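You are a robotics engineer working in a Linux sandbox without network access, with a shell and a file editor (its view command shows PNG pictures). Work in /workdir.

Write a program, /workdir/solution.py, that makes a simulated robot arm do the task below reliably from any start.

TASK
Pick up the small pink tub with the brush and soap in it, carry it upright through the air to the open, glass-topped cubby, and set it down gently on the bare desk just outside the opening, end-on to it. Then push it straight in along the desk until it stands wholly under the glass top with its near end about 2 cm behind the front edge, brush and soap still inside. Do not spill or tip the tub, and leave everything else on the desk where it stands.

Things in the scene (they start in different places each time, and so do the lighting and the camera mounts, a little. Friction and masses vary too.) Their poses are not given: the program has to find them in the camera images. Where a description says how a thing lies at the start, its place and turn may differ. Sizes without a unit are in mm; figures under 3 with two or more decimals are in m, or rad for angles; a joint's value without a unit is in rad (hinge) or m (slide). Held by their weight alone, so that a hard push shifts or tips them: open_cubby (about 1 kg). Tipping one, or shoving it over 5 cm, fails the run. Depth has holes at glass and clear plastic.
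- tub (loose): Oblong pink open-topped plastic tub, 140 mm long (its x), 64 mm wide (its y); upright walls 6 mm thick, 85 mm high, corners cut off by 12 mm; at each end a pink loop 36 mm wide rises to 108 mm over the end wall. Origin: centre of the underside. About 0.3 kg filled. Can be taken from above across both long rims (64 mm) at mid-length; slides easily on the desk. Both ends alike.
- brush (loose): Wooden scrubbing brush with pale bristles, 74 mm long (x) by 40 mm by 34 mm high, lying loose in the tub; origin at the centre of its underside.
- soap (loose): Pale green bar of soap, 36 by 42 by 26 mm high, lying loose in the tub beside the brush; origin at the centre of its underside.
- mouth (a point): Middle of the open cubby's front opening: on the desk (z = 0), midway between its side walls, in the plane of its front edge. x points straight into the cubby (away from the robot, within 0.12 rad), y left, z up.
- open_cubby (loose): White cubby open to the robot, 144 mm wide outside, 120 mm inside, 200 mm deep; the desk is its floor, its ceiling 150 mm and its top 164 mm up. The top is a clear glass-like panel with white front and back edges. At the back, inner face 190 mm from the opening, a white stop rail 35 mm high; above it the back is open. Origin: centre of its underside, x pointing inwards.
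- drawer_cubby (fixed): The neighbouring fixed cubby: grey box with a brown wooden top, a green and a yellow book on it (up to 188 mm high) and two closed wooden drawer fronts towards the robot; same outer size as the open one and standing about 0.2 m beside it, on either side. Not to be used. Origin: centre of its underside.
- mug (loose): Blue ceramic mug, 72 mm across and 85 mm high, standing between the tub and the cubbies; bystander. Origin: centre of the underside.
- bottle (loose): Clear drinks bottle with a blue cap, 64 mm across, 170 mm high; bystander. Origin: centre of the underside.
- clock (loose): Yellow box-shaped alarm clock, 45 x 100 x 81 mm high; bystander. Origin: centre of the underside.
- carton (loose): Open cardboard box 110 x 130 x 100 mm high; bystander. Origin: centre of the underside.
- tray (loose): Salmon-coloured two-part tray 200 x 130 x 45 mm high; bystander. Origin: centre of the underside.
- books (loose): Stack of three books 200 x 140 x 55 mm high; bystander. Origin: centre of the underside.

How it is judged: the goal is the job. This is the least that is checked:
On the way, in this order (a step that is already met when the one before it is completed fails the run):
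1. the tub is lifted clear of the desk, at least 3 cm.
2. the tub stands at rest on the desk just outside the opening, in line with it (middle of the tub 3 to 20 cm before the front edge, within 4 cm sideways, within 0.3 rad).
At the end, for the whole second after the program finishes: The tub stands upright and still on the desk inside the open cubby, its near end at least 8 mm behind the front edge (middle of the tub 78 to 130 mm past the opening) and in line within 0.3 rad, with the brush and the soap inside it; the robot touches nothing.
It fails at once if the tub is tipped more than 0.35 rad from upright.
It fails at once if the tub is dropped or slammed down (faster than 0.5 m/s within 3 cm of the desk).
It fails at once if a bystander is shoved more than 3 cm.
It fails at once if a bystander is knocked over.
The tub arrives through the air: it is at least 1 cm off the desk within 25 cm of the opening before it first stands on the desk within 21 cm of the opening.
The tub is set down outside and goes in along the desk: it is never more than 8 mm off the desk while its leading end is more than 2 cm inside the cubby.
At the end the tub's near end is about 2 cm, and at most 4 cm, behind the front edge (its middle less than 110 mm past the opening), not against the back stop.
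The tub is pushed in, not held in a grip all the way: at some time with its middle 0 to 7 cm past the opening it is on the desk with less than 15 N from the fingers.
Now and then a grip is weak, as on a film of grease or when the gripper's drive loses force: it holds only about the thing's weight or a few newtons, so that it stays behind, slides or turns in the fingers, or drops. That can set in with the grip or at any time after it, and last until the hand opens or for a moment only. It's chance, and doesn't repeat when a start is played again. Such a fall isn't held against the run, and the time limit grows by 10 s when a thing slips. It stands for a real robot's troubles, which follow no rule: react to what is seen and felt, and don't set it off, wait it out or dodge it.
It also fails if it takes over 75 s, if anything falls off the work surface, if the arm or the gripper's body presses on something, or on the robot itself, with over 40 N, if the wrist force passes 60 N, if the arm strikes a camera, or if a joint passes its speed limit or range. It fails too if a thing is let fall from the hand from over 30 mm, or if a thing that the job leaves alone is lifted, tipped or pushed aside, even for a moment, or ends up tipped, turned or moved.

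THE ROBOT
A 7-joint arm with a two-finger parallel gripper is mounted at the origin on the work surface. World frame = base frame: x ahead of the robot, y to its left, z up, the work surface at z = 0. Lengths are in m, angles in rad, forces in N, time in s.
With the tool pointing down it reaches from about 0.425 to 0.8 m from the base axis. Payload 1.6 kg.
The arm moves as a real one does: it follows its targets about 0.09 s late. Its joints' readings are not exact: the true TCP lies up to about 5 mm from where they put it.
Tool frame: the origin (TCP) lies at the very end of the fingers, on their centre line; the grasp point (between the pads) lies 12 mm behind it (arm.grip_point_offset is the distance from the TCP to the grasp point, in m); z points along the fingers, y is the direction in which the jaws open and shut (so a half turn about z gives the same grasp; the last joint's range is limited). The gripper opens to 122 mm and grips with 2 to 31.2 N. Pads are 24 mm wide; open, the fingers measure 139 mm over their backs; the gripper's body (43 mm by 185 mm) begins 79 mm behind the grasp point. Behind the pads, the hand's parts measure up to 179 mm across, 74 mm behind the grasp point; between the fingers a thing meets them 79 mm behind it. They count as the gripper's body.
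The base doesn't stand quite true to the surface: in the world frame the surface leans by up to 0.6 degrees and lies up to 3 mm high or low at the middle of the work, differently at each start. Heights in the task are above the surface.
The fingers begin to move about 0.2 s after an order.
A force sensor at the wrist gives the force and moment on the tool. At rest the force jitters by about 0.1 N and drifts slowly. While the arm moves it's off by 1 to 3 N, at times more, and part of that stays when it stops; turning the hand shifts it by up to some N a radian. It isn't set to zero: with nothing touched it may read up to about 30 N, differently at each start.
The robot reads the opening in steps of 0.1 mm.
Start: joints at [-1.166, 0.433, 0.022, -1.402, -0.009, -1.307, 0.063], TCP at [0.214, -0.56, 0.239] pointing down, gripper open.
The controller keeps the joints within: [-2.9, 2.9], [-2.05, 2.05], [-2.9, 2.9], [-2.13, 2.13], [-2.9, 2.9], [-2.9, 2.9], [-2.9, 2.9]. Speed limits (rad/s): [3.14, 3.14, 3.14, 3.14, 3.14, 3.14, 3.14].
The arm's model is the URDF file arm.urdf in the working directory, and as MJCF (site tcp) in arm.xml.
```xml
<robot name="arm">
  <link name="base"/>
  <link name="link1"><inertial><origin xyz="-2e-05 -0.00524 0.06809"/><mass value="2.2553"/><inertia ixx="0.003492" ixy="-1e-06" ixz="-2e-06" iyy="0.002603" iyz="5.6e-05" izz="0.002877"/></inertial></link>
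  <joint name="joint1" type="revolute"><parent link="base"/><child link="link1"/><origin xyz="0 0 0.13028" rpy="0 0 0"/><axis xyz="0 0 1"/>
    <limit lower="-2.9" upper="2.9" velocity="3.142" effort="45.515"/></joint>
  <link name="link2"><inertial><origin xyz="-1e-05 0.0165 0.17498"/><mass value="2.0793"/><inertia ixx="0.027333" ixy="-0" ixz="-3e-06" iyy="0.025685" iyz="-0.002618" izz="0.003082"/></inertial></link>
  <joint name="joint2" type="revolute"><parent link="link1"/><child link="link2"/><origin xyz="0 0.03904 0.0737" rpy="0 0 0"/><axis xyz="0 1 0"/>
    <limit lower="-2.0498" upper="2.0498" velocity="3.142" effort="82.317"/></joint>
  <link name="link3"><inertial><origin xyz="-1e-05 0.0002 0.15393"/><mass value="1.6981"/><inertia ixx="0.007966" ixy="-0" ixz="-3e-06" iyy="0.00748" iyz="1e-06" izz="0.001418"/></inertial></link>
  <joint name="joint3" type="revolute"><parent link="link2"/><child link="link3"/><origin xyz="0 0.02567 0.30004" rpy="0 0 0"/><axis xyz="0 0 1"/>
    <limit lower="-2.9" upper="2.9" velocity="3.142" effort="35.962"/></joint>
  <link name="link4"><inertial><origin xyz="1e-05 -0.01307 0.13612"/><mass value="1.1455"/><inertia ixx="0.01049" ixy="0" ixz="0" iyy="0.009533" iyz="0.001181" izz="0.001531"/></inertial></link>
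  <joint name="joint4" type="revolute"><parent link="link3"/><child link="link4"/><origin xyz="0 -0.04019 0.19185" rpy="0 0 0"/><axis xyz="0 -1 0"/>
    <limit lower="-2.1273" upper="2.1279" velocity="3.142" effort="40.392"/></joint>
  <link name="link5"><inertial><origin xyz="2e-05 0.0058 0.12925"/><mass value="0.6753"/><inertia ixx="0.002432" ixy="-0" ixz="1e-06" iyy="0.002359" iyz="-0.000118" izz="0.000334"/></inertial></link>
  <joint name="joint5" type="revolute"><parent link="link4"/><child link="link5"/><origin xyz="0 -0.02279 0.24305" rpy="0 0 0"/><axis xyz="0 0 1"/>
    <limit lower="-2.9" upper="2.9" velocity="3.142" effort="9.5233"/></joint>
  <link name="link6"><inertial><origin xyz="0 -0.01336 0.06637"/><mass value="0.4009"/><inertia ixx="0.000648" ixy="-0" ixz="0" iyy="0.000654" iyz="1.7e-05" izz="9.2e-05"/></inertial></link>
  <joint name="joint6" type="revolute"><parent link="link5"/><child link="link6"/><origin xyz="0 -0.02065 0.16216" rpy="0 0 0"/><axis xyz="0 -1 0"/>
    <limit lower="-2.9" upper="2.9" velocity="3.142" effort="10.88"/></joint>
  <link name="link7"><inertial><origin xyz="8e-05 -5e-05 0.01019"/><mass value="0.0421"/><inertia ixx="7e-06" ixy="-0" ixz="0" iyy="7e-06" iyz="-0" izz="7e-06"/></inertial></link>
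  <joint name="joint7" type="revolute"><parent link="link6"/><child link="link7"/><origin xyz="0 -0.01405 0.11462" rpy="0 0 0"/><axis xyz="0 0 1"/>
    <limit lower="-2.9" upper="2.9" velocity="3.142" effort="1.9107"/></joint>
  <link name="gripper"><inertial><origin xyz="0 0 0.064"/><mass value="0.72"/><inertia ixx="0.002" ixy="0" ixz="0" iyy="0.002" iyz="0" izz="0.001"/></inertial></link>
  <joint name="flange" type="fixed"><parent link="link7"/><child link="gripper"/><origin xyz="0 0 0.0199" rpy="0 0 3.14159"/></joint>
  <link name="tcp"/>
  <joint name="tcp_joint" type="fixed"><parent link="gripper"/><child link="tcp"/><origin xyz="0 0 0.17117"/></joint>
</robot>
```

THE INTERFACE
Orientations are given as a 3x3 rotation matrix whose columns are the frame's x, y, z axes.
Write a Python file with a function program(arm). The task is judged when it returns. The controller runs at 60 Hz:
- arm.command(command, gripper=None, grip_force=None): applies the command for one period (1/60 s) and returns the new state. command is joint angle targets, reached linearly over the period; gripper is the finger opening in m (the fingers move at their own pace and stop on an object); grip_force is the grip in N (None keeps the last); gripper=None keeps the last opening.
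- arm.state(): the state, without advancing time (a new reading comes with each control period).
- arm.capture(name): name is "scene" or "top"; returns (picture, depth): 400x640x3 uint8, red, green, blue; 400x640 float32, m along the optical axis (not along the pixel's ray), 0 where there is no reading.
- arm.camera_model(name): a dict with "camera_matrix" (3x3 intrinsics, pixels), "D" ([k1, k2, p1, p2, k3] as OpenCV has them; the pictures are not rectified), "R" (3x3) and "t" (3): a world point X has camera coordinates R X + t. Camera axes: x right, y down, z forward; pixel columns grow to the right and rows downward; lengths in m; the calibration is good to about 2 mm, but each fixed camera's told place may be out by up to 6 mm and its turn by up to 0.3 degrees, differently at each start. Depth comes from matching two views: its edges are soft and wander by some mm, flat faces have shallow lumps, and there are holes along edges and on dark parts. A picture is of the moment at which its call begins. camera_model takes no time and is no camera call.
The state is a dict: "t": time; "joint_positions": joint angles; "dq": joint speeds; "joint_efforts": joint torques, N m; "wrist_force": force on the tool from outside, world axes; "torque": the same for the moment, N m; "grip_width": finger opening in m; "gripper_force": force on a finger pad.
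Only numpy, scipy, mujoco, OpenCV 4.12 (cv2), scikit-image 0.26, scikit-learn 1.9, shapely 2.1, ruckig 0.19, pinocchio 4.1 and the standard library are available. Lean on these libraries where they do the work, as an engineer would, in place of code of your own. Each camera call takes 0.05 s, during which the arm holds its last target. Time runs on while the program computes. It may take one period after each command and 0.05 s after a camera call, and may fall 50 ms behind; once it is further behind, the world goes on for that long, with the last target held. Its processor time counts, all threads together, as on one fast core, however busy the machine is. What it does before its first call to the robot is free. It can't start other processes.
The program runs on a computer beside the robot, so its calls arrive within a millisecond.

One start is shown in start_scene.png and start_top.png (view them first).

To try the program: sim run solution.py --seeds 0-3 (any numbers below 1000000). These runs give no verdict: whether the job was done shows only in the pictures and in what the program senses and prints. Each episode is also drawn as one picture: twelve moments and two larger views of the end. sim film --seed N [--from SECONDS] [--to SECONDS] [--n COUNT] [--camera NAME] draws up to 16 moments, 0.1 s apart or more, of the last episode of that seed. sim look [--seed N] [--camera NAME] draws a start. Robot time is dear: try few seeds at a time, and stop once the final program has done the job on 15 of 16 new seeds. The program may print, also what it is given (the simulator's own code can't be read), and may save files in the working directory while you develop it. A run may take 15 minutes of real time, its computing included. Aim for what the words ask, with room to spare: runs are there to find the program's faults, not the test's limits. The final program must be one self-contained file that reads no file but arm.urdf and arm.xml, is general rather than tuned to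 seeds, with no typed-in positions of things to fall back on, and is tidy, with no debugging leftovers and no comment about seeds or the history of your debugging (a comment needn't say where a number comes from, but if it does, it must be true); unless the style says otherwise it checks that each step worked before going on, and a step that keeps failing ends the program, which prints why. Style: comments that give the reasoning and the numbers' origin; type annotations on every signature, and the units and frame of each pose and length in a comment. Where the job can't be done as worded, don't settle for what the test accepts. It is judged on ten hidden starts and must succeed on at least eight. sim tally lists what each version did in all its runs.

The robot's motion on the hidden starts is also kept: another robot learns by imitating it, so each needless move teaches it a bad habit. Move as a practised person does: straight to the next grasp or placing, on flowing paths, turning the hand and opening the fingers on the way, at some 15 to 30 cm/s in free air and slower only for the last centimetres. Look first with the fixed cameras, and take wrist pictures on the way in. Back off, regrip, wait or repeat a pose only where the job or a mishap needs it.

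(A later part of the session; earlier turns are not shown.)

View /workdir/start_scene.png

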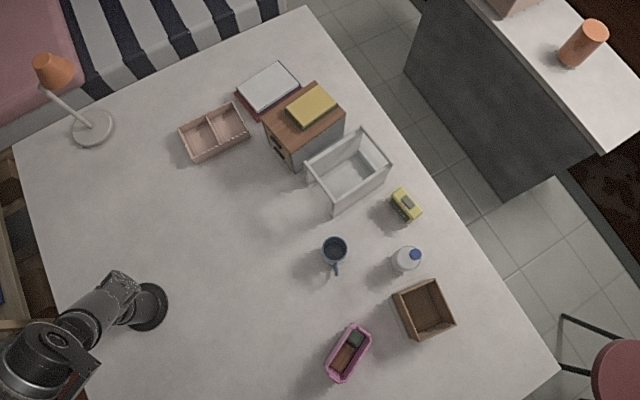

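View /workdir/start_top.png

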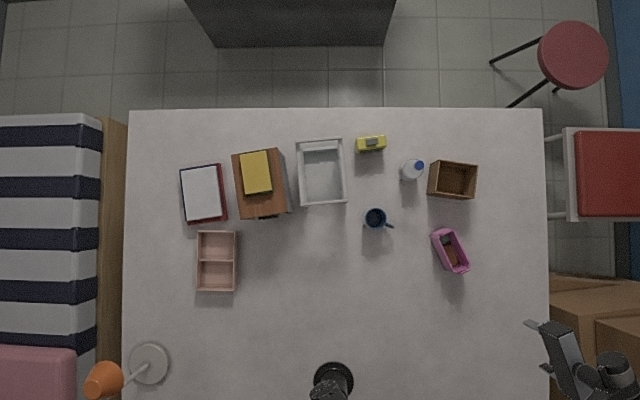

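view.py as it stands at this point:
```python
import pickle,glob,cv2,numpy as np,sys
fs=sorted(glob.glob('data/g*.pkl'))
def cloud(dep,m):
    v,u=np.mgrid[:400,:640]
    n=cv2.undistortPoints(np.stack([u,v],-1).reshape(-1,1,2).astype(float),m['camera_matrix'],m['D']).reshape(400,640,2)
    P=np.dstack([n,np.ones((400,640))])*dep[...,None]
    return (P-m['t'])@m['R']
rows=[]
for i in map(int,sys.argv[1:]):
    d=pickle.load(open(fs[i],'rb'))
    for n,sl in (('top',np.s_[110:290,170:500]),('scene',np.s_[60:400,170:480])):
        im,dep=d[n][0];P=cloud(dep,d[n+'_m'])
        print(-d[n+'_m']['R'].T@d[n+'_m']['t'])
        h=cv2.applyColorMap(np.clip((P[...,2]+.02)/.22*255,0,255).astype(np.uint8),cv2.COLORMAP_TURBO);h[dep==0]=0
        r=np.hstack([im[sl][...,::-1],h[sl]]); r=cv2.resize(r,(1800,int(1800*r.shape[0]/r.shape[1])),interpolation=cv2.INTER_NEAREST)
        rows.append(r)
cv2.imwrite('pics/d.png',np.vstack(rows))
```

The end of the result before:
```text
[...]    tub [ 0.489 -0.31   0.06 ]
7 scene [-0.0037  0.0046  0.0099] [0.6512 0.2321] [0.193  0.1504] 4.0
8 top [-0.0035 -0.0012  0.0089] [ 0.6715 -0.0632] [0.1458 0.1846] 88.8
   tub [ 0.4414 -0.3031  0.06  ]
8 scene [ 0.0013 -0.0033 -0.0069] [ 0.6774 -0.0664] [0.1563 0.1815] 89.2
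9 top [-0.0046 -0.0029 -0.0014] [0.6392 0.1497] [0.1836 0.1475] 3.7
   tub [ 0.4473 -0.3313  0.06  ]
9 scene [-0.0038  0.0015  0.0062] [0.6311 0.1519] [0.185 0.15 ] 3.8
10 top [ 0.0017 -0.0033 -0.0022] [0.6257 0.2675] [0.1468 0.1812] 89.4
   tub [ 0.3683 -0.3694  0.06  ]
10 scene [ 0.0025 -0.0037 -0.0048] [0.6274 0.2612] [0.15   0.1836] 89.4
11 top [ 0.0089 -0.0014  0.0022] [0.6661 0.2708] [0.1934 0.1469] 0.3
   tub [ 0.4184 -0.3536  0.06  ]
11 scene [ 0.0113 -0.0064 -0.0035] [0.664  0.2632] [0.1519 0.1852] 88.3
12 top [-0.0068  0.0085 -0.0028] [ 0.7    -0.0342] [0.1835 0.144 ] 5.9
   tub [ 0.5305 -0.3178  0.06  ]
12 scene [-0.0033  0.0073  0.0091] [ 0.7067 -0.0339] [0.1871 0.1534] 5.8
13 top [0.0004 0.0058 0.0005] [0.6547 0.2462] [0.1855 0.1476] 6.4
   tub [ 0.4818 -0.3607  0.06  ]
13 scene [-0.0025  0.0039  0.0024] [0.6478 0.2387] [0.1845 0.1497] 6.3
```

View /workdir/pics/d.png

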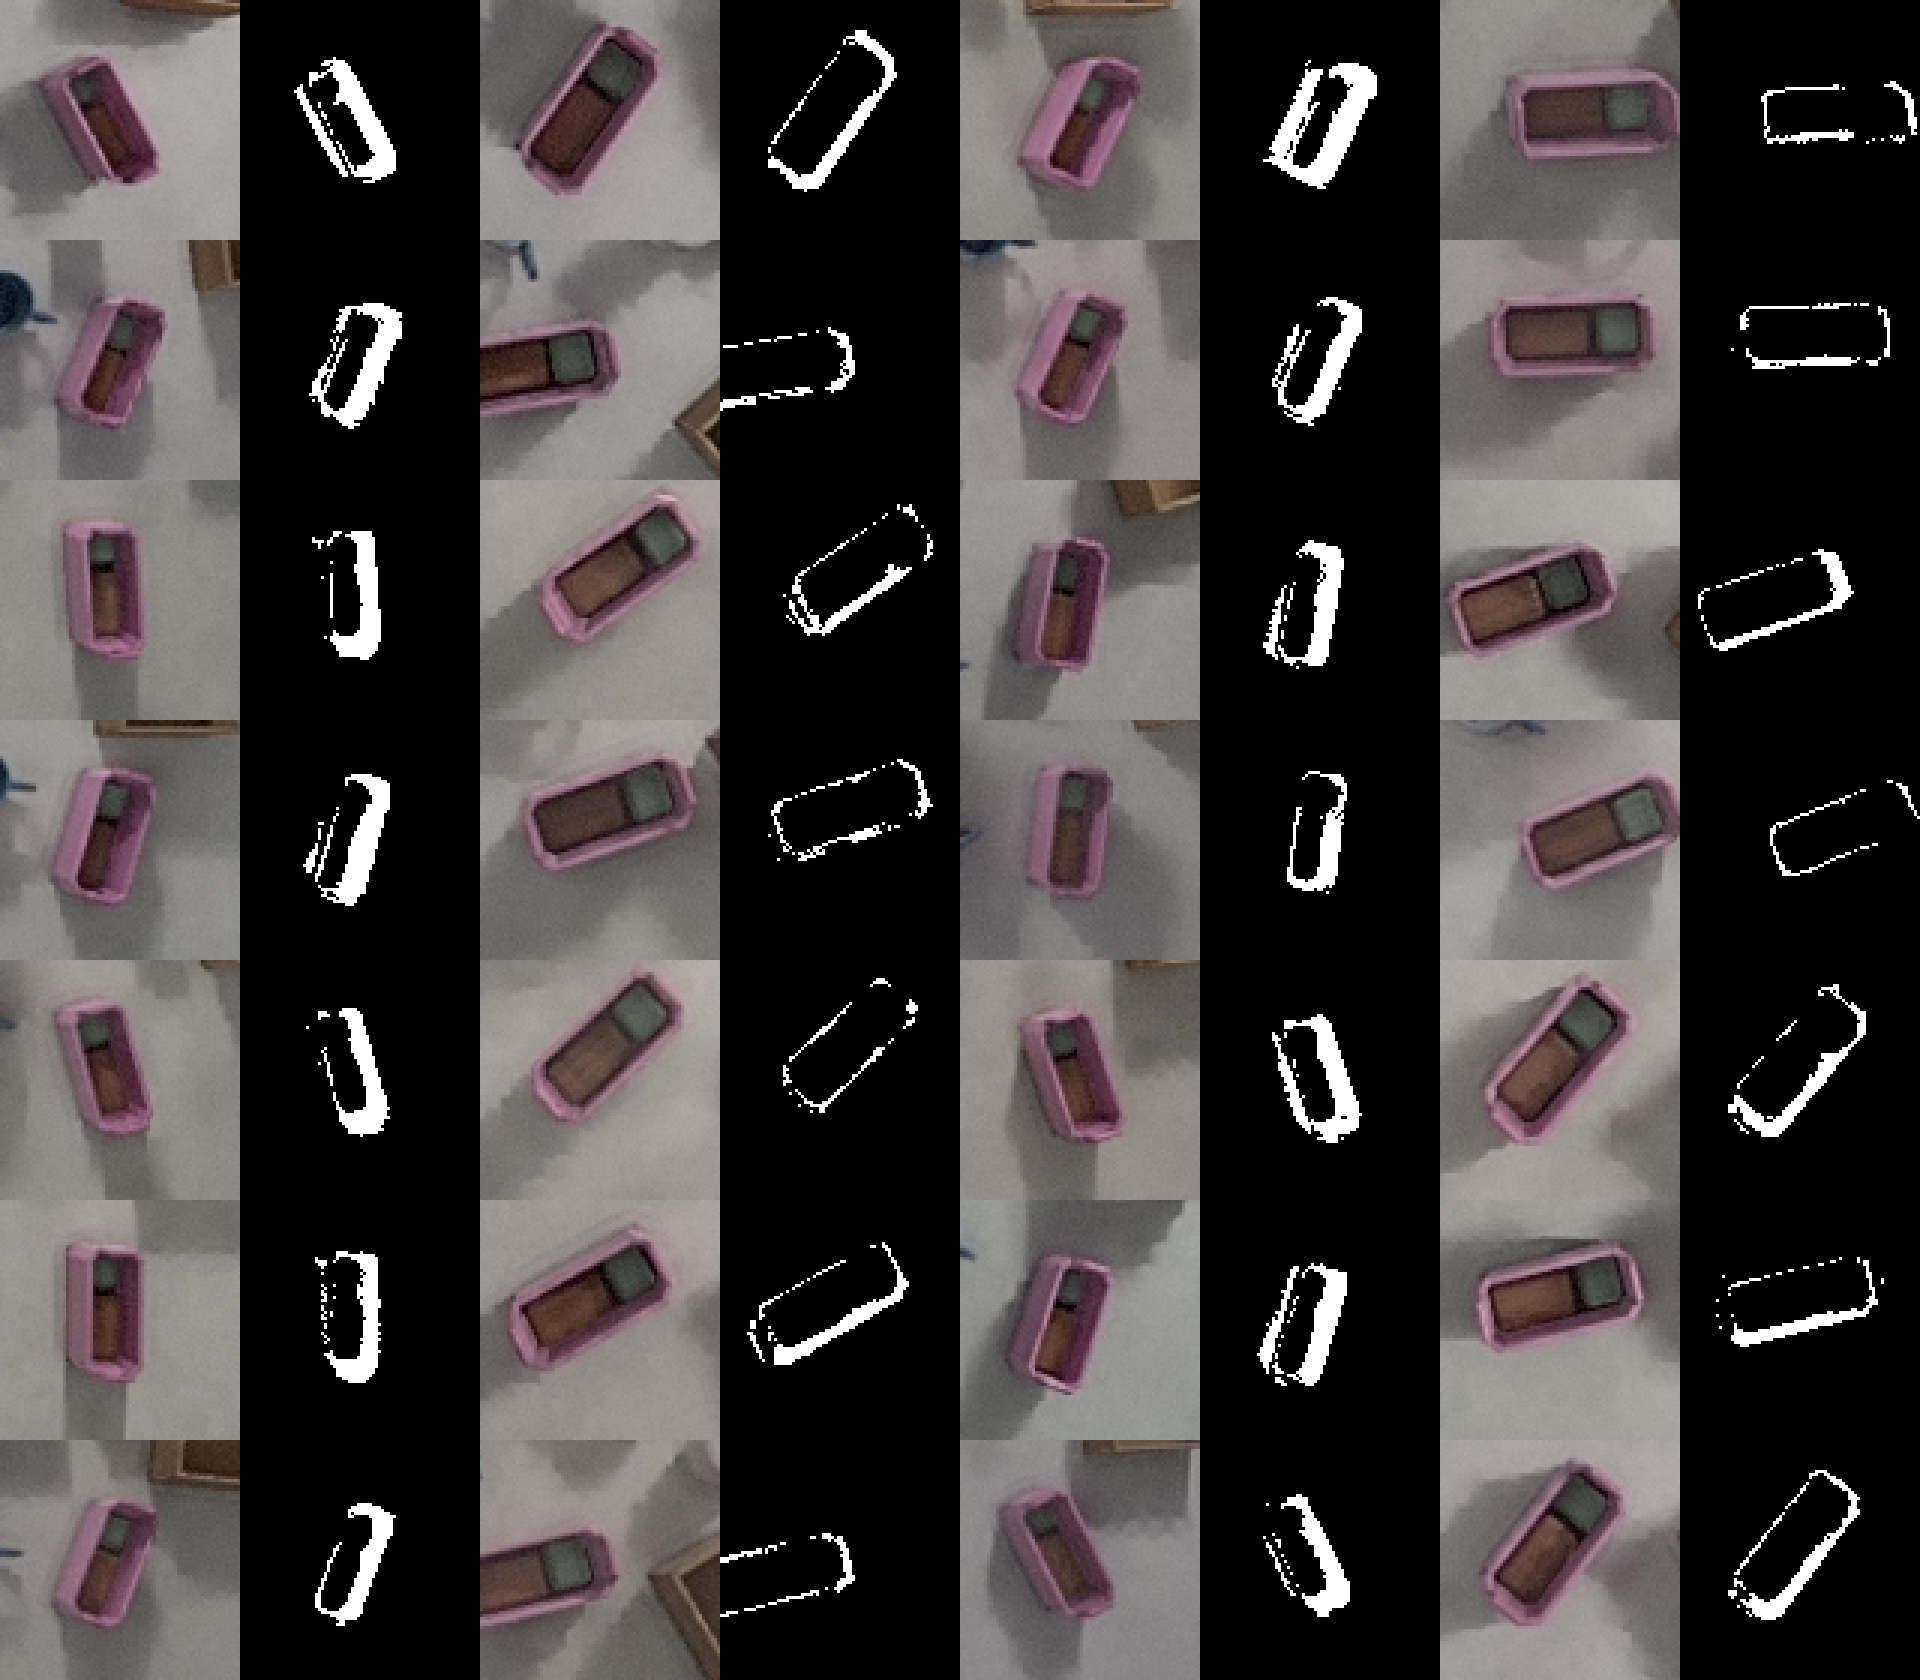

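```bash
cd /workdir; cat > k1.py <<'E'
import numpy as np,mujoco
from scipy.optimize import least_squares
from scipy.spatial.transform import Rotation as Ro
np.set_printoptions(precision=2,suppress=True,linewidth=200)
m=mujoco.MjModel.from_xml_path('arm.xml');d=mujoco.MjData(m)
def fk(q):
    d.qpos[:]=q;mujoco.mj_kinematics(m,d);return d.site_xpos[0].copy(),d.site_xmat[0].reshape(3,3).copy()
q0=np.array([-1.166, 0.433, 0.022, -1.402, -0.009, -1.307, 0.063]);print(fk(q0))
def R(yaw,t): return (Ro.from_euler('z',yaw)*Ro.from_euler('y',-t)).as_matrix()@np.diag([1,-1,-1.])
print(R(-1.166,0))
for p,t in (((.36,0,.06),0),((.36,0,.06),-8),((.53,0,.05),30),((.53,0,.05),35),((.53,0,.03),30)):
  print(p,t)
  for sg in(1,-1):
    q=np.array([0,.3,0,-1.9,0,-1,0])
    for q3 in sg*np.arange(0,1.7,.3):
        def f(x):
            P,M=fk(x);return np.r_[P-p,.3*Ro.from_matrix(M@R(0,np.radians(t)).T).as_rotvec(),x[2]-q3]
        r=least_squares(f,q);q=r.x;fk(q);print('  ',q,'%.0e'%r.cost,'elbow',d.xpos[4])
E
python k1.py
```

```bash
cd /workdir; sim look --seed 3 --camera foo; sim look --seed 3; ls pics run* 2>/dev/null
```

```text
(array([ 0.21, -0.56,  0.24]), array([[ 0.36, -0.93,  0.  ],
       [-0.93, -0.36,  0.  ],
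       [-0.  , -0.  , -1.  ]]))
[[ 0.39 -0.92  0.  ]
 [-0.92 -0.39  0.  ]
 [ 0.    0.   -1.  ]]
(0.36, 0, 0.06) 0
   [ 0.09  0.22  0.   -2.25  0.   -0.67  0.09] 7e-27 elbow [0.1  0.03 0.68]
   [-0.17  0.18  0.3  -2.3  -0.09 -0.67  0.19] 8e-18 elbow [0.1  0.01 0.69]
   [-0.43  0.16  0.6  -2.34 -0.15 -0.67  0.28] 4e-19 elbow [ 0.11 -0.01  0.69]
   [-0.68  0.15  0.9  -2.38 -0.19 -0.67  0.36] 2e-20 elbow [ 0.11 -0.04  0.69]
   [-0.92  0.16  1.2  -2.42 -0.24 -0.68  0.46] 1e-18 elbow [ 0.11 -0.06  0.68]
   [-1.14  0.21  1.5  -2.44 -0.32 -0.71  0.6 ] 9e-28 elbow [ 0.11 -0.1   0.68]
   [ 0.09  0.22  0.   -2.25  0.   -0.67  0.09] 7e-27 elbow [0.1  0.03 0.68]
   [ 0.35  0.28 -0.3  -2.2   0.13 -0.67 -0.04] 2e-17 elbow [0.11 0.07 0.68]
   [ 0.59  0.37 -0.6  -2.16  0.32 -0.7  -0.22] 7e-29 elbow [0.11 0.11 0.67]
   [ 0.79  0.52 -0.9  -2.11  0.59 -0.78 -0.48] 4e-25 elbow [0.13 0.18 0.65]
   [ 0.91  0.78 -1.2  -2.08  0.92 -0.97 -0.8 ] 6e-23 elbow [0.16 0.28 0.58]
   [ 0.9   1.13 -1.5  -2.06  1.21 -1.31 -1.1 ] 7e-21 elbow [0.22 0.37 0.45]
(0.36, 0, 0.06) -8
   [ 0.08  0.29 -0.   -2.15  0.02 -0.83  0.07] 6e-29 elbow [0.14 0.04 0.67]
   [-0.17  0.26  0.3  -2.2  -0.08 -0.83  0.18] 2e-17 elbow [0.14 0.   0.68]
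   [-0.42  0.24  0.6  -2.25 -0.15 -0.84  0.28] 6e-19 elbow [ 0.14 -0.03  0.68]
   [-0.66  0.25  0.9  -2.29 -0.21 -0.85  0.39] 8e-19 elbow [ 0.14 -0.06  0.67]
   [-0.89  0.28  1.2  -2.32 -0.29 -0.87  0.52] 5e-17 elbow [ 0.15 -0.1   0.67]
   [-1.08  0.38  1.5  -2.35 -0.4  -0.94  0.7 ] 6e-26 elbow [ 0.16 -0.17  0.65]
   [ 0.08  0.29 -0.   -2.15  0.02 -0.83  0.07] 6e-29 elbow [0.14 0.04 0.67]
   [ 0.33  0.35 -0.3  -2.11  0.15 -0.84 -0.06] 2e-17 elbow [0.14 0.08 0.67]
   [ 0.56  0.45 -0.6  -2.06  0.33 -0.87 -0.24] 9e-30 elbow [0.15 0.13 0.66]
   [ 0.74  0.62 -0.9  -2.02  0.57 -0.95 -0.48] 5e-26 elbow [0.16 0.2  0.62]
   [ 0.85  0.87 -1.2  -1.98  0.86 -1.13 -0.77] 3e-24 elbow [0.19 0.3  0.55]
   [ 0.85  1.2  -1.5  -1.97  1.13 -1.44 -1.06] 4e-22 elbow [0.25 0.37 0.42]
(0.53, 0, 0.05) 30
   [ 0.06  0.36 -0.   -2.26 -0.13 -0.    0.18] 4e-05 elbow [0.17 0.03 0.66]
   [-0.31  0.34  0.3  -2.36 -2.31 -0.09  2.24] 4e-23 elbow [ 0.17 -0.03  0.66]
   [-0.53  0.34  0.6  -2.41 -1.98 -0.2   1.93] 1e-19 elbow [ 0.17 -0.07  0.66]
   [-0.74  0.37  0.9  -2.44 -1.83 -0.32  1.8 ] 2e-26 elbow [ 0.18 -0.11  0.65]
   [-0.94  0.44  1.2  -2.47 -1.72 -0.47  1.72] 6e-28 elbow [ 0.19 -0.17  0.63]
   [-1.09  0.61  1.5  -2.49 -1.63 -0.72  1.63] 5e-26 elbow [ 0.2  -0.25  0.58]
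   [ 0.06  0.36 -0.   -2.26 -0.13 -0.    0.18] 4e-05 elbow [0.17 0.03 0.66]
   [ 0.3   0.42 -0.3  -2.15  0.94 -0.11 -0.86] 9e-18 elbow [0.17 0.08 0.66]
   [ 0.5   0.51 -0.6  -2.1   1.33 -0.27 -1.21] 3e-26 elbow [0.18 0.13 0.64]
   [ 0.69  0.67 -0.9  -2.07  1.53 -0.48 -1.33] 3e-20 elbow [0.19 0.21 0.61]
   [ 0.82  0.92 -1.2  -2.06  1.69 -0.79 -1.36] 4e-23 elbow [0.21 0.3  0.53]
   [ 0.84  1.26 -1.5  -2.06  1.85 -1.2  -1.33] 6e-24 elbow [0.26 0.38 0.39]
(0.53, 0, 0.05) 35
   [ 0.09  0.36  0.   -2.29  0.39  0.13 -0.32] 9e-20 elbow [0.17 0.04 0.66]
   [-0.2   0.33  0.3  -2.29  1.03  0.14 -1.02] 3e-23 elbow [ 0.17 -0.01  0.67]
   [-0.47  0.33  0.6  -2.32  1.26  0.22 -1.27] 4e-19 elbow [ 0.17 -0.05  0.66]
   [-0.7   0.35  0.9  -2.35  1.37  0.33 -1.39] 7e-28 elbow [ 0.18 -0.1   0.65]
   [-0.92  0.43  1.2  -2.37  1.45  0.47 -1.47] 6e-28 elbow [ 0.19 -0.16  0.64]
   [-1.08  0.6   1.5  -2.38  1.51  0.71 -1.56] 2e-25 elbow [ 0.2  -0.25  0.59]
   [ 0.09  0.36  0.   -2.29  0.39  0.13 -0.32] 9e-20 elbow [0.17 0.04 0.66]
   [ 0.34  0.43 -0.3  -2.31 -0.33  0.2   0.44] 1e-16 elbow [0.17 0.09 0.66]
   [ 0.55  0.53 -0.6  -2.31 -0.75  0.34  0.91] 1e-18 elbow [0.18 0.15 0.64]
   [ 0.74  0.71 -0.9  -2.3  -0.97  0.55  1.2 ] 9e-21 elbow [0.19 0.23 0.6 ]
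   [ 0.85  1.01 -1.2  -2.29 -1.05  0.89  1.42] 9e-23 elbow [0.22 0.33 0.5 ]
   [ 0.84  1.41 -1.5  -2.29 -1.03  1.36  1.59] 1e-23 elbow [0.27 0.4  0.32]
(0.53, 0, 0.03) 30
   [ 0.05  0.41 -0.   -2.22  0.85  0.02 -0.8 ] 1e-05 elbow [0.19 0.03 0.66]
   [-0.27  0.38  0.3  -2.23  1.83  0.1  -1.89] 2e-29 elbow [ 0.19 -0.03  0.66]
   [-0.5   0.38  0.6  -2.26  1.69  0.22 -1.74] 1e-20 elbow [ 0.19 -0.07  0.65]
   [-0.72  0.42  0.9  -2.29  1.64  0.35 -1.69] 3e-27 elbow [ 0.2  -0.12  0.64]
   [-0.91  0.51  1.2  -2.31  1.62  0.52 -1.69] 7e-29 elbow [ 0.21 -0.19  0.61]
   [-1.06  0.71  1.5  -2.33  1.61  0.8  -1.71] 1e-25 elbow [ 0.22 -0.28  0.55]
   [ 0.05  0.41 -0.   -2.22  0.85  0.02 -0.8 ] 1e-05 elbow [0.19 0.03 0.66]
   [ 0.31  0.47 -0.3  -2.29 -0.67  0.15  0.77] 2e-19 elbow [0.19 0.09 0.65]
   [ 0.52  0.57 -0.6  -2.27 -1.04  0.31  1.17] 1e-16 elbow [0.2  0.15 0.63]
   [ 0.71  0.75 -0.9  -2.25 -1.16  0.55  1.37] 6e-21 elbow [0.21 0.23 0.59]
   [ 0.83  1.04 -1.2  -2.24 -1.17  0.9   1.52] 9e-24 elbow [0.24 0.33 0.49]
   [ 0.83  1.43 -1.5  -2.24 -1.11  1.36  1.65] 1e-24 elbow [0.28 0.4  0.31]
```

```text
picture: /workdir/pics/look_2.png
pics:
all.png
d.png
look_2.png
refused: cameras: scene, top
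```

```bash
cd /workdir; cat > p2.py <<'E'
import pickle,glob,cv2,numpy as np,sys
fs=sorted(glob.glob('data/g*.pkl'))
def rays(uv,m):
    n=cv2.undistortPoints(uv.reshape(-1,1,2).astype(float),m['camera_matrix'],m['D']).reshape(-1,2)
    return np.c_[n,np.ones(len(n))]@m['R']
def onz(uv,m,z):
    c=-m['R'].T@m['t'];r=rays(uv,m);return c+r*((z-c[2])/r[:,2])[:,None]
out=[]
px=lambda p:np.c_[(.55-p[:,1])/.002,(.85-p[:,0])/.002].astype(int)
for i,f in enumerate(fs):
    d=pickle.load(open(f,'rb'));H=np.zeros((300,550),np.float32)
    for n in ('scene','top'):
        im,dep=d[n][0];m=d[n+'_m']
        v,u=np.mgrid[:400,:640];uv=np.c_[u.ravel(),v.ravel()];dd=dep.ravel()
        P=-m['R'].T@m['t']+rays(uv,m)*dd[:,None]
        k=(dd>0)&(P[:,0]>.26)&(P[:,0]<.85)&(abs(P[:,1])<.549)&(abs(P[:,2])<.03);k0=(dd>0)&(P[:,0]>.26)&(P[:,0]<.85)&(abs(P[:,1])<.549)
        A=np.c_[P[:,0]-.55,P[:,1],np.ones(len(P))]
        for th in(.008,.005,.004):
            co=np.linalg.lstsq(A[k],P[k,2],rcond=None)[0];k&=abs(A@co-P[:,2])<th
        c=px(P[k0]);np.maximum.at(H,(c[:,1],c[:,0]),(P[:,2]-A@co)[k0])
    I=cv2.applyColorMap(np.clip(cv2.dilate(H,np.ones((2,2)))/.2*255,0,255).astype(np.uint8),cv2.COLORMAP_TURBO)
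    h=cv2.morphologyEx((dep==0).astype(np.uint8),cv2.MORPH_OPEN,np.ones((9,9),np.uint8))
    nn,lab,st,ce=cv2.connectedComponentsWithStats(h)
    for j in range(1,nn):
        if st[j,4]<1000: continue
        p=onz(np.argwhere(lab==j)[:,::-1],m,.164)
        if not(.3<p[:,0].mean()<.9 and abs(p[:,1].mean())<.5):continue
        r=cv2.minAreaRect(p[:,:2].astype(np.float32));a=np.radians((r[2]+45)%90-45)
        Rm=np.array([[np.cos(a),-np.sin(a)],[np.sin(a),np.cos(a)]])
        cv2.polylines(I,[px(np.array([[-.115,.032],[-.115,-.032],[-.255,-.032],[-.255,.032]])@Rm.T+r[0])],True,(255,255,255))
    cv2.putText(I,str(i),(5,20),0,.7,(255,255,255));out.append(I)
out+= [0*I]*(-len(out)%3)
cv2.imwrite('pics/d.png',np.vstack([np.hstack(out[i:i+3]) for i in range(0,len(out),3)]))
E
python p2.py
```

View /workdir/pics/d.png

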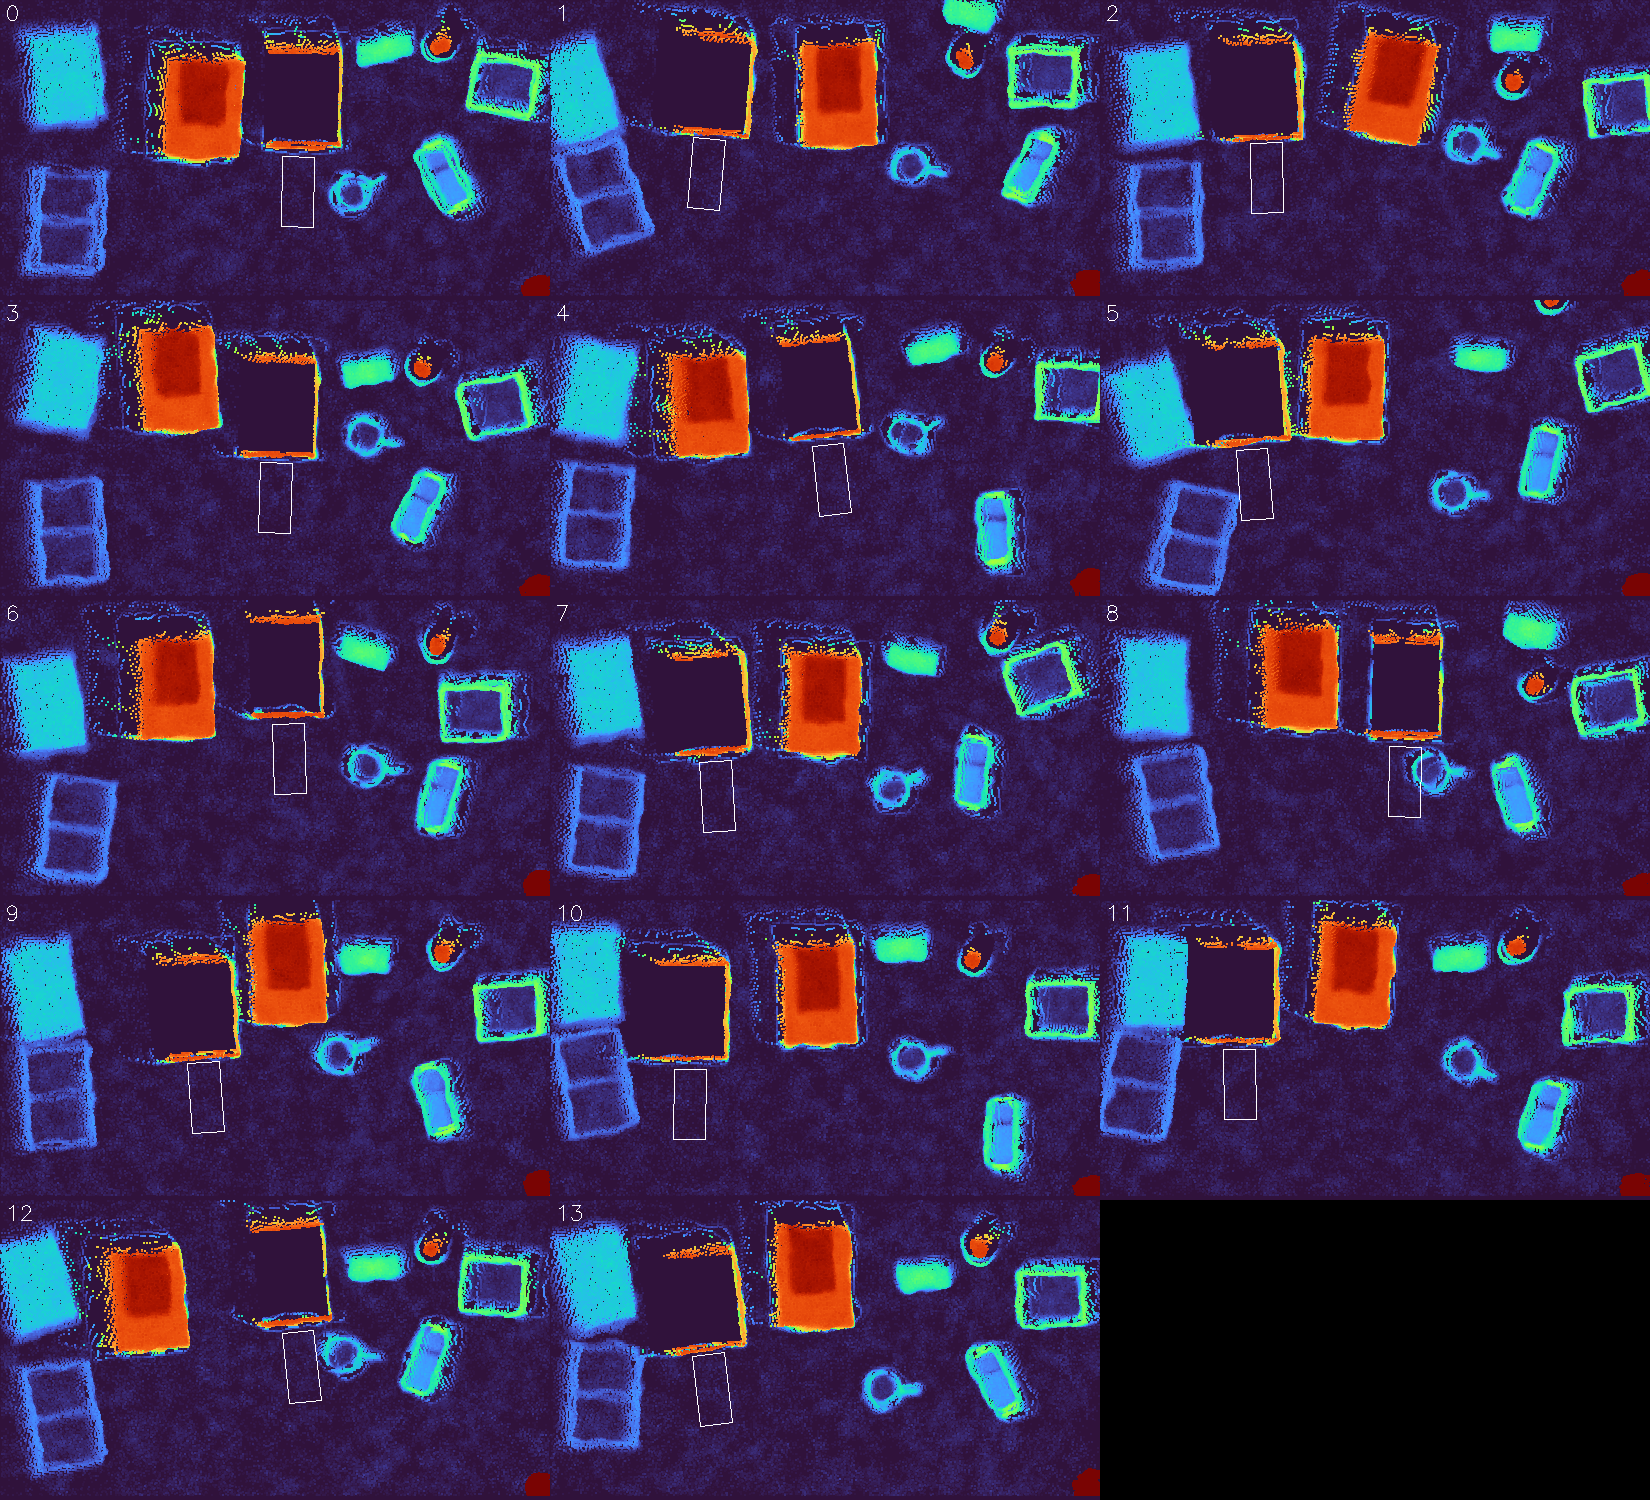

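```bash
cd /workdir; cat > k2.py <<'E'
exec(open('k1.py').read().split("print(R(")[0])
for q3 in(-.9,-1.1,-1.3):
 print(q3)
 for x in (.32,.34,.36,.38,.40,.44,.48,.52,.54,.6,.7):
  q=np.array([.7,.6,q3,-2,.6,-.8,-.5]);o=[]
  for t in(-10,-5,0,5,10,15,20,25,30,35,40):
    def f(v):
        P,M=fk(v);return np.r_[P-(x,0,.05),.3*Ro.from_matrix(M@R(0,np.radians(t)).T).as_rotvec(),v[2]-q3]
    q=least_squares(f,q).x;o.append(q[3])
  fk(q);print(x,np.array(o),q,d.xpos[4])
E
python k2.py
cat > show.py <<'E'
import numpy as np,mujoco,cv2,pickle
from scipy.spatial.transform import Rotation as Ro
m=mujoco.MjModel.from_xml_path('arm.xml');d=mujoco.MjData(m)
from scipy.optimize import least_squares
def fk(q):
    d.qpos[:]=q;mujoco.mj_kinematics(m,d);return d.site_xpos[0].copy(),d.site_xmat[0].reshape(3,3).copy()
def ik(p,M,q0):
    return least_squares(lambda v:np.r_[fk(v)[0]-p,.3*Ro.from_matrix(fk(v)[1]@M.T).as_rotvec(),.01*(v-q0)],q0).x
q0=np.array([-1.166, 0.433, 0.022, -1.402, -0.009, -1.307, 0.063])
R1=np.array([[0,0,1],[0,-1,0],[1,0,0.]]);R2=R1@Ro.from_euler('z',np.pi/2).as_matrix()
q1=ik((.55,-.15,.68),R1,np.array([-.2,-.3,0,-1.6,0,.3,0]));q2=q1.copy();q2[6]+=np.pi/2
def program(arm):
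    q=arm.state()['joint_positions'];out=[];log=[]
    for g,w in((q1,.064),(q2,.016)):
        n=150 if w>.05 else 70
        for i in range(n+40):
            s=min(1,i/n);s=s*s*(3-2*s);c=q+(g-q)*s;st=arm.command(c,gripper=w);log.append((st['t'],st['grip_width']))
        print(st['joint_positions']-g,fk(st['joint_positions'])[0]);q=g;out.append(arm.capture('scene')[0])
    print(np.array(log)[:60:4].T.round(4))
    cv2.imwrite('pics/g.png',cv2.resize(np.vstack(out),None,fx=2,fy=2,interpolation=cv2.INTER_CUBIC)[...,::-1])
E
sim run show.py --seeds 0
```

View /workdir/pics/g.png

```text
(array([ 0.21, -0.56,  0.24]), array([[ 0.36, -0.93,  0.  ],
       [-0.93, -0.36,  0.  ],
       [-0.  , -0.  , -1.  ]]))
-0.9
0.32 [-2.1  -2.16 -2.22 -2.28 -2.34 -2.39 -2.45 -2.49 -2.56 -2.64 -2.72] [ 0.61  0.4  -0.9  -2.72  2.49 -0.68 -2.6 ] [0.11 0.12 0.67]
0.34 [-2.05 -2.11 -2.17 -2.23 -2.29 -2.35 -2.4  -2.45 -2.51 -2.6  -2.68] [ 0.63  0.42 -0.9  -2.68  2.48 -0.66 -2.54] [0.11 0.13 0.67]
0.36 [-2.   -2.06 -2.12 -2.18 -2.24 -2.3  -2.35 -2.4  -2.47 -2.55 -2.63] [ 0.65  0.44 -0.9  -2.63  2.45 -0.64 -2.48] [0.12 0.14 0.66]
0.38 [-1.95 -2.01 -2.07 -2.13 -2.19 -2.25 -2.31 -2.36 -2.42 -2.5  -2.58] [ 0.66  0.47 -0.9  -2.58  2.43 -0.62 -2.42] [0.13 0.15 0.66]
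0.4 [-1.9  -1.96 -2.02 -2.08 -2.14 -2.2  -2.26 -2.31 -2.38 -2.45 -2.53] [ 0.67  0.49 -0.9  -2.53  2.39 -0.6  -2.36] [0.14 0.16 0.65]
0.44 [-1.79 -1.86 -1.92 -1.98 -2.05 -2.11 -2.17 -2.22 -2.29 -2.36 -2.43] [ 0.67  0.55 -0.9  -2.43  2.32 -0.58 -2.24] [0.15 0.17 0.64]
0.48 [-1.68 -1.75 -1.82 -1.88 -1.95 -2.01 -2.07 -2.13 -2.19 -2.26 -2.33] [ 0.67  0.6  -0.9  -2.33  2.24 -0.56 -2.11] [0.17 0.19 0.63]
0.52 [-1.57 -1.64 -1.71 -1.78 -1.85 -1.91 -1.97 -2.04 -2.1  -2.16 -2.23] [ 0.66  0.66 -0.9  -2.23  2.16 -0.55 -1.98] [0.19 0.2  0.61]
0.54 [-1.51 -1.58 -1.65 -1.72 -1.79 -1.86 -1.92 -1.99 -2.05 -2.11 -2.18] [ 0.66  0.69 -0.9  -2.18  2.12 -0.55 -1.92] [0.2  0.21 0.6 ]
0.6 [-1.32 -1.4  -1.48 -1.56 -1.63 -1.7  -1.77 -1.84 -1.9  -1.96 -2.03] [ 0.63  0.77 -0.9  -2.03  1.99 -0.54 -1.72] [0.23 0.22 0.58]
0.7 [-0.95 -1.05 -1.15 -1.24 -1.33 -1.41 -1.49 -1.56 -1.63 -1.7  -1.77] [ 0.58  0.9  -0.9  -1.77  1.79 -0.55 -1.41] [0.28 0.23 0.53]
-1.1
0.32 [-2.07 -2.13 -2.19 -2.25 -2.31 -2.36 -2.42 -2.48 -2.54 -2.62 -2.7 ] [ 0.77  0.55 -1.1  -2.7   2.36 -0.8  -2.4 ] [0.13 0.19 0.64]
0.34 [-2.03 -2.08 -2.14 -2.2  -2.26 -2.32 -2.38 -2.43 -2.5  -2.58 -2.66] [ 0.79  0.57 -1.1  -2.66  2.35 -0.78 -2.34] [0.13 0.2  0.64]
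0.36 [-1.98 -2.04 -2.09 -2.15 -2.21 -2.27 -2.33 -2.39 -2.46 -2.53 -2.61] [ 0.8   0.6  -1.1  -2.61  2.32 -0.76 -2.27] [0.14 0.21 0.63]
0.38 [-1.93 -1.99 -2.05 -2.11 -2.17 -2.23 -2.29 -2.35 -2.41 -2.48 -2.56] [ 0.81  0.63 -1.1  -2.56  2.3  -0.75 -2.21] [0.15 0.22 0.62]
0.4 [-1.87 -1.94 -2.   -2.06 -2.12 -2.18 -2.24 -2.3  -2.37 -2.44 -2.51] [ 0.81  0.65 -1.1  -2.51  2.27 -0.74 -2.15] [0.15 0.23 0.62]
0.44 [-1.77 -1.83 -1.9  -1.96 -2.02 -2.09 -2.15 -2.21 -2.27 -2.34 -2.41] [ 0.81  0.71 -1.1  -2.41  2.21 -0.73 -2.04] [0.17 0.24 0.6 ]
0.48 [-1.66 -1.73 -1.79 -1.86 -1.93 -1.99 -2.05 -2.12 -2.18 -2.25 -2.32] [ 0.8   0.77 -1.1  -2.32  2.16 -0.73 -1.92] [0.19 0.26 0.58]
0.52 [-1.55 -1.62 -1.69 -1.76 -1.82 -1.89 -1.96 -2.02 -2.09 -2.15 -2.22] [ 0.78  0.82 -1.1  -2.22  2.1  -0.72 -1.81] [0.21 0.27 0.56]
0.54 [-1.49 -1.56 -1.63 -1.7  -1.77 -1.84 -1.91 -1.97 -2.04 -2.1  -2.17] [ 0.77  0.85 -1.1  -2.17  2.07 -0.72 -1.76] [0.22 0.27 0.56]
0.6 [-1.3  -1.38 -1.46 -1.53 -1.61 -1.68 -1.75 -1.82 -1.89 -1.95 -2.02] [ 0.73  0.93 -1.1  -2.02  1.99 -0.73 -1.61] [0.24 0.28 0.53]
0.7 [-0.93 -1.03 -1.13 -1.22 -1.31 -1.39 -1.47 -1.55 -1.62 -1.69 -1.76] [ 0.66  1.04 -1.1  -1.76  1.87 -0.73 -1.36] [0.29 0.29 0.48]
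-1.3
0.32 [-2.06 -2.12 -2.17 -2.23 -2.29 -2.35 -2.41 -2.47 -2.54 -2.61 -2.69] [ 0.84  0.8  -1.3  -2.69  2.22 -1.04 -2.2 ] [0.18 0.28 0.57]
0.34 [-2.01 -2.07 -2.13 -2.19 -2.24 -2.3  -2.37 -2.43 -2.5  -2.57 -2.64] [ 0.87  0.82 -1.3  -2.64  2.21 -1.02 -2.13] [0.17 0.29 0.57]
0.36 [-1.96 -2.02 -2.08 -2.14 -2.2  -2.26 -2.32 -2.38 -2.45 -2.52 -2.6 ] [ 0.88  0.85 -1.3  -2.6   2.2  -1.   -2.07] [0.18 0.3  0.56]
0.38 [-1.91 -1.97 -2.03 -2.09 -2.15 -2.21 -2.28 -2.34 -2.41 -2.48 -2.55] [ 0.89  0.87 -1.3  -2.55  2.19 -0.99 -2.01] [0.18 0.31 0.55]
0.4 [-1.86 -1.92 -1.98 -2.04 -2.11 -2.17 -2.23 -2.3  -2.36 -2.43 -2.5 ] [ 0.89  0.9  -1.3  -2.5   2.17 -0.98 -1.95] [0.18 0.31 0.54]
0.44 [-1.75 -1.82 -1.88 -1.95 -2.01 -2.07 -2.14 -2.2  -2.27 -2.34 -2.41] [ 0.89  0.95 -1.3  -2.41  2.14 -0.97 -1.85] [0.2  0.33 0.52]
0.48 [-1.65 -1.71 -1.78 -1.85 -1.91 -1.98 -2.04 -2.11 -2.18 -2.24 -2.31] [ 0.87  1.   -1.3  -2.31  2.11 -0.97 -1.75] [0.21 0.34 0.5 ]
0.52 [-1.53 -1.6  -1.67 -1.74 -1.81 -1.88 -1.95 -2.01 -2.08 -2.15 -2.21] [ 0.85  1.05 -1.3  -2.21  2.09 -0.96 -1.66] [0.23 0.34 0.48]
0.54 [-1.47 -1.55 -1.62 -1.69 -1.76 -1.83 -1.9  -1.96 -2.03 -2.1  -2.16] [ 0.84  1.07 -1.3  -2.16  2.07 -0.96 -1.62] [0.24 0.34 0.48]
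0.6 [-1.29 -1.37 -1.44 -1.52 -1.6  -1.67 -1.74 -1.81 -1.88 -1.95 -2.01] [ 0.79  1.13 -1.3  -2.01  2.03 -0.95 -1.49] [0.26 0.34 0.45]
0.7 [-0.92 -1.02 -1.12 -1.21 -1.3  -1.38 -1.46 -1.54 -1.61 -1.68 -1.75] [ 0.71  1.22 -1.3  -1.75  1.96 -0.93 -1.29] [0.31 0.33 0.41]
seed 0: ran (6.51 s, 0.11 s of it while the program computed)
  peaks (forces smoothed over 0.04 s; joint_speed as a share of its limit): {'wrist_N': 1.05, 'joint_speed': 0.67}
  printed:
    [ 4.52241160e-04  6.94512116e-05 -1.21679432e-03 -6.91158401e-04
      1.32373545e-04 -4.00386911e-04  1.34528815e-04] [ 0.54940347 -0.14962335  0.67921815]
    [ 4.69439692e-04  2.39790766e-04 -3.84414644e-04 -7.14937113e-04
      6.97376291e-05  3.94486203e-05 -4.37538570e-05] [ 0.54955069 -0.14902007  0.67941538]
    [[0.0167 0.0833 0.15   0.2167 0.2833 0.35   0.4167 0.4833 0.55   0.6167
      0.6833 0.75   0.8167 0.8833 0.95  ]
     [0.1219 0.1219 0.1219 0.1212 0.1127 0.1007 0.0879 0.0749 0.0667 0.0647
      0.0642 0.064  0.064  0.064  0.064 ]]
seed 0 drawn, picture: /workdir/pics/film_15_0.png
1 run
```

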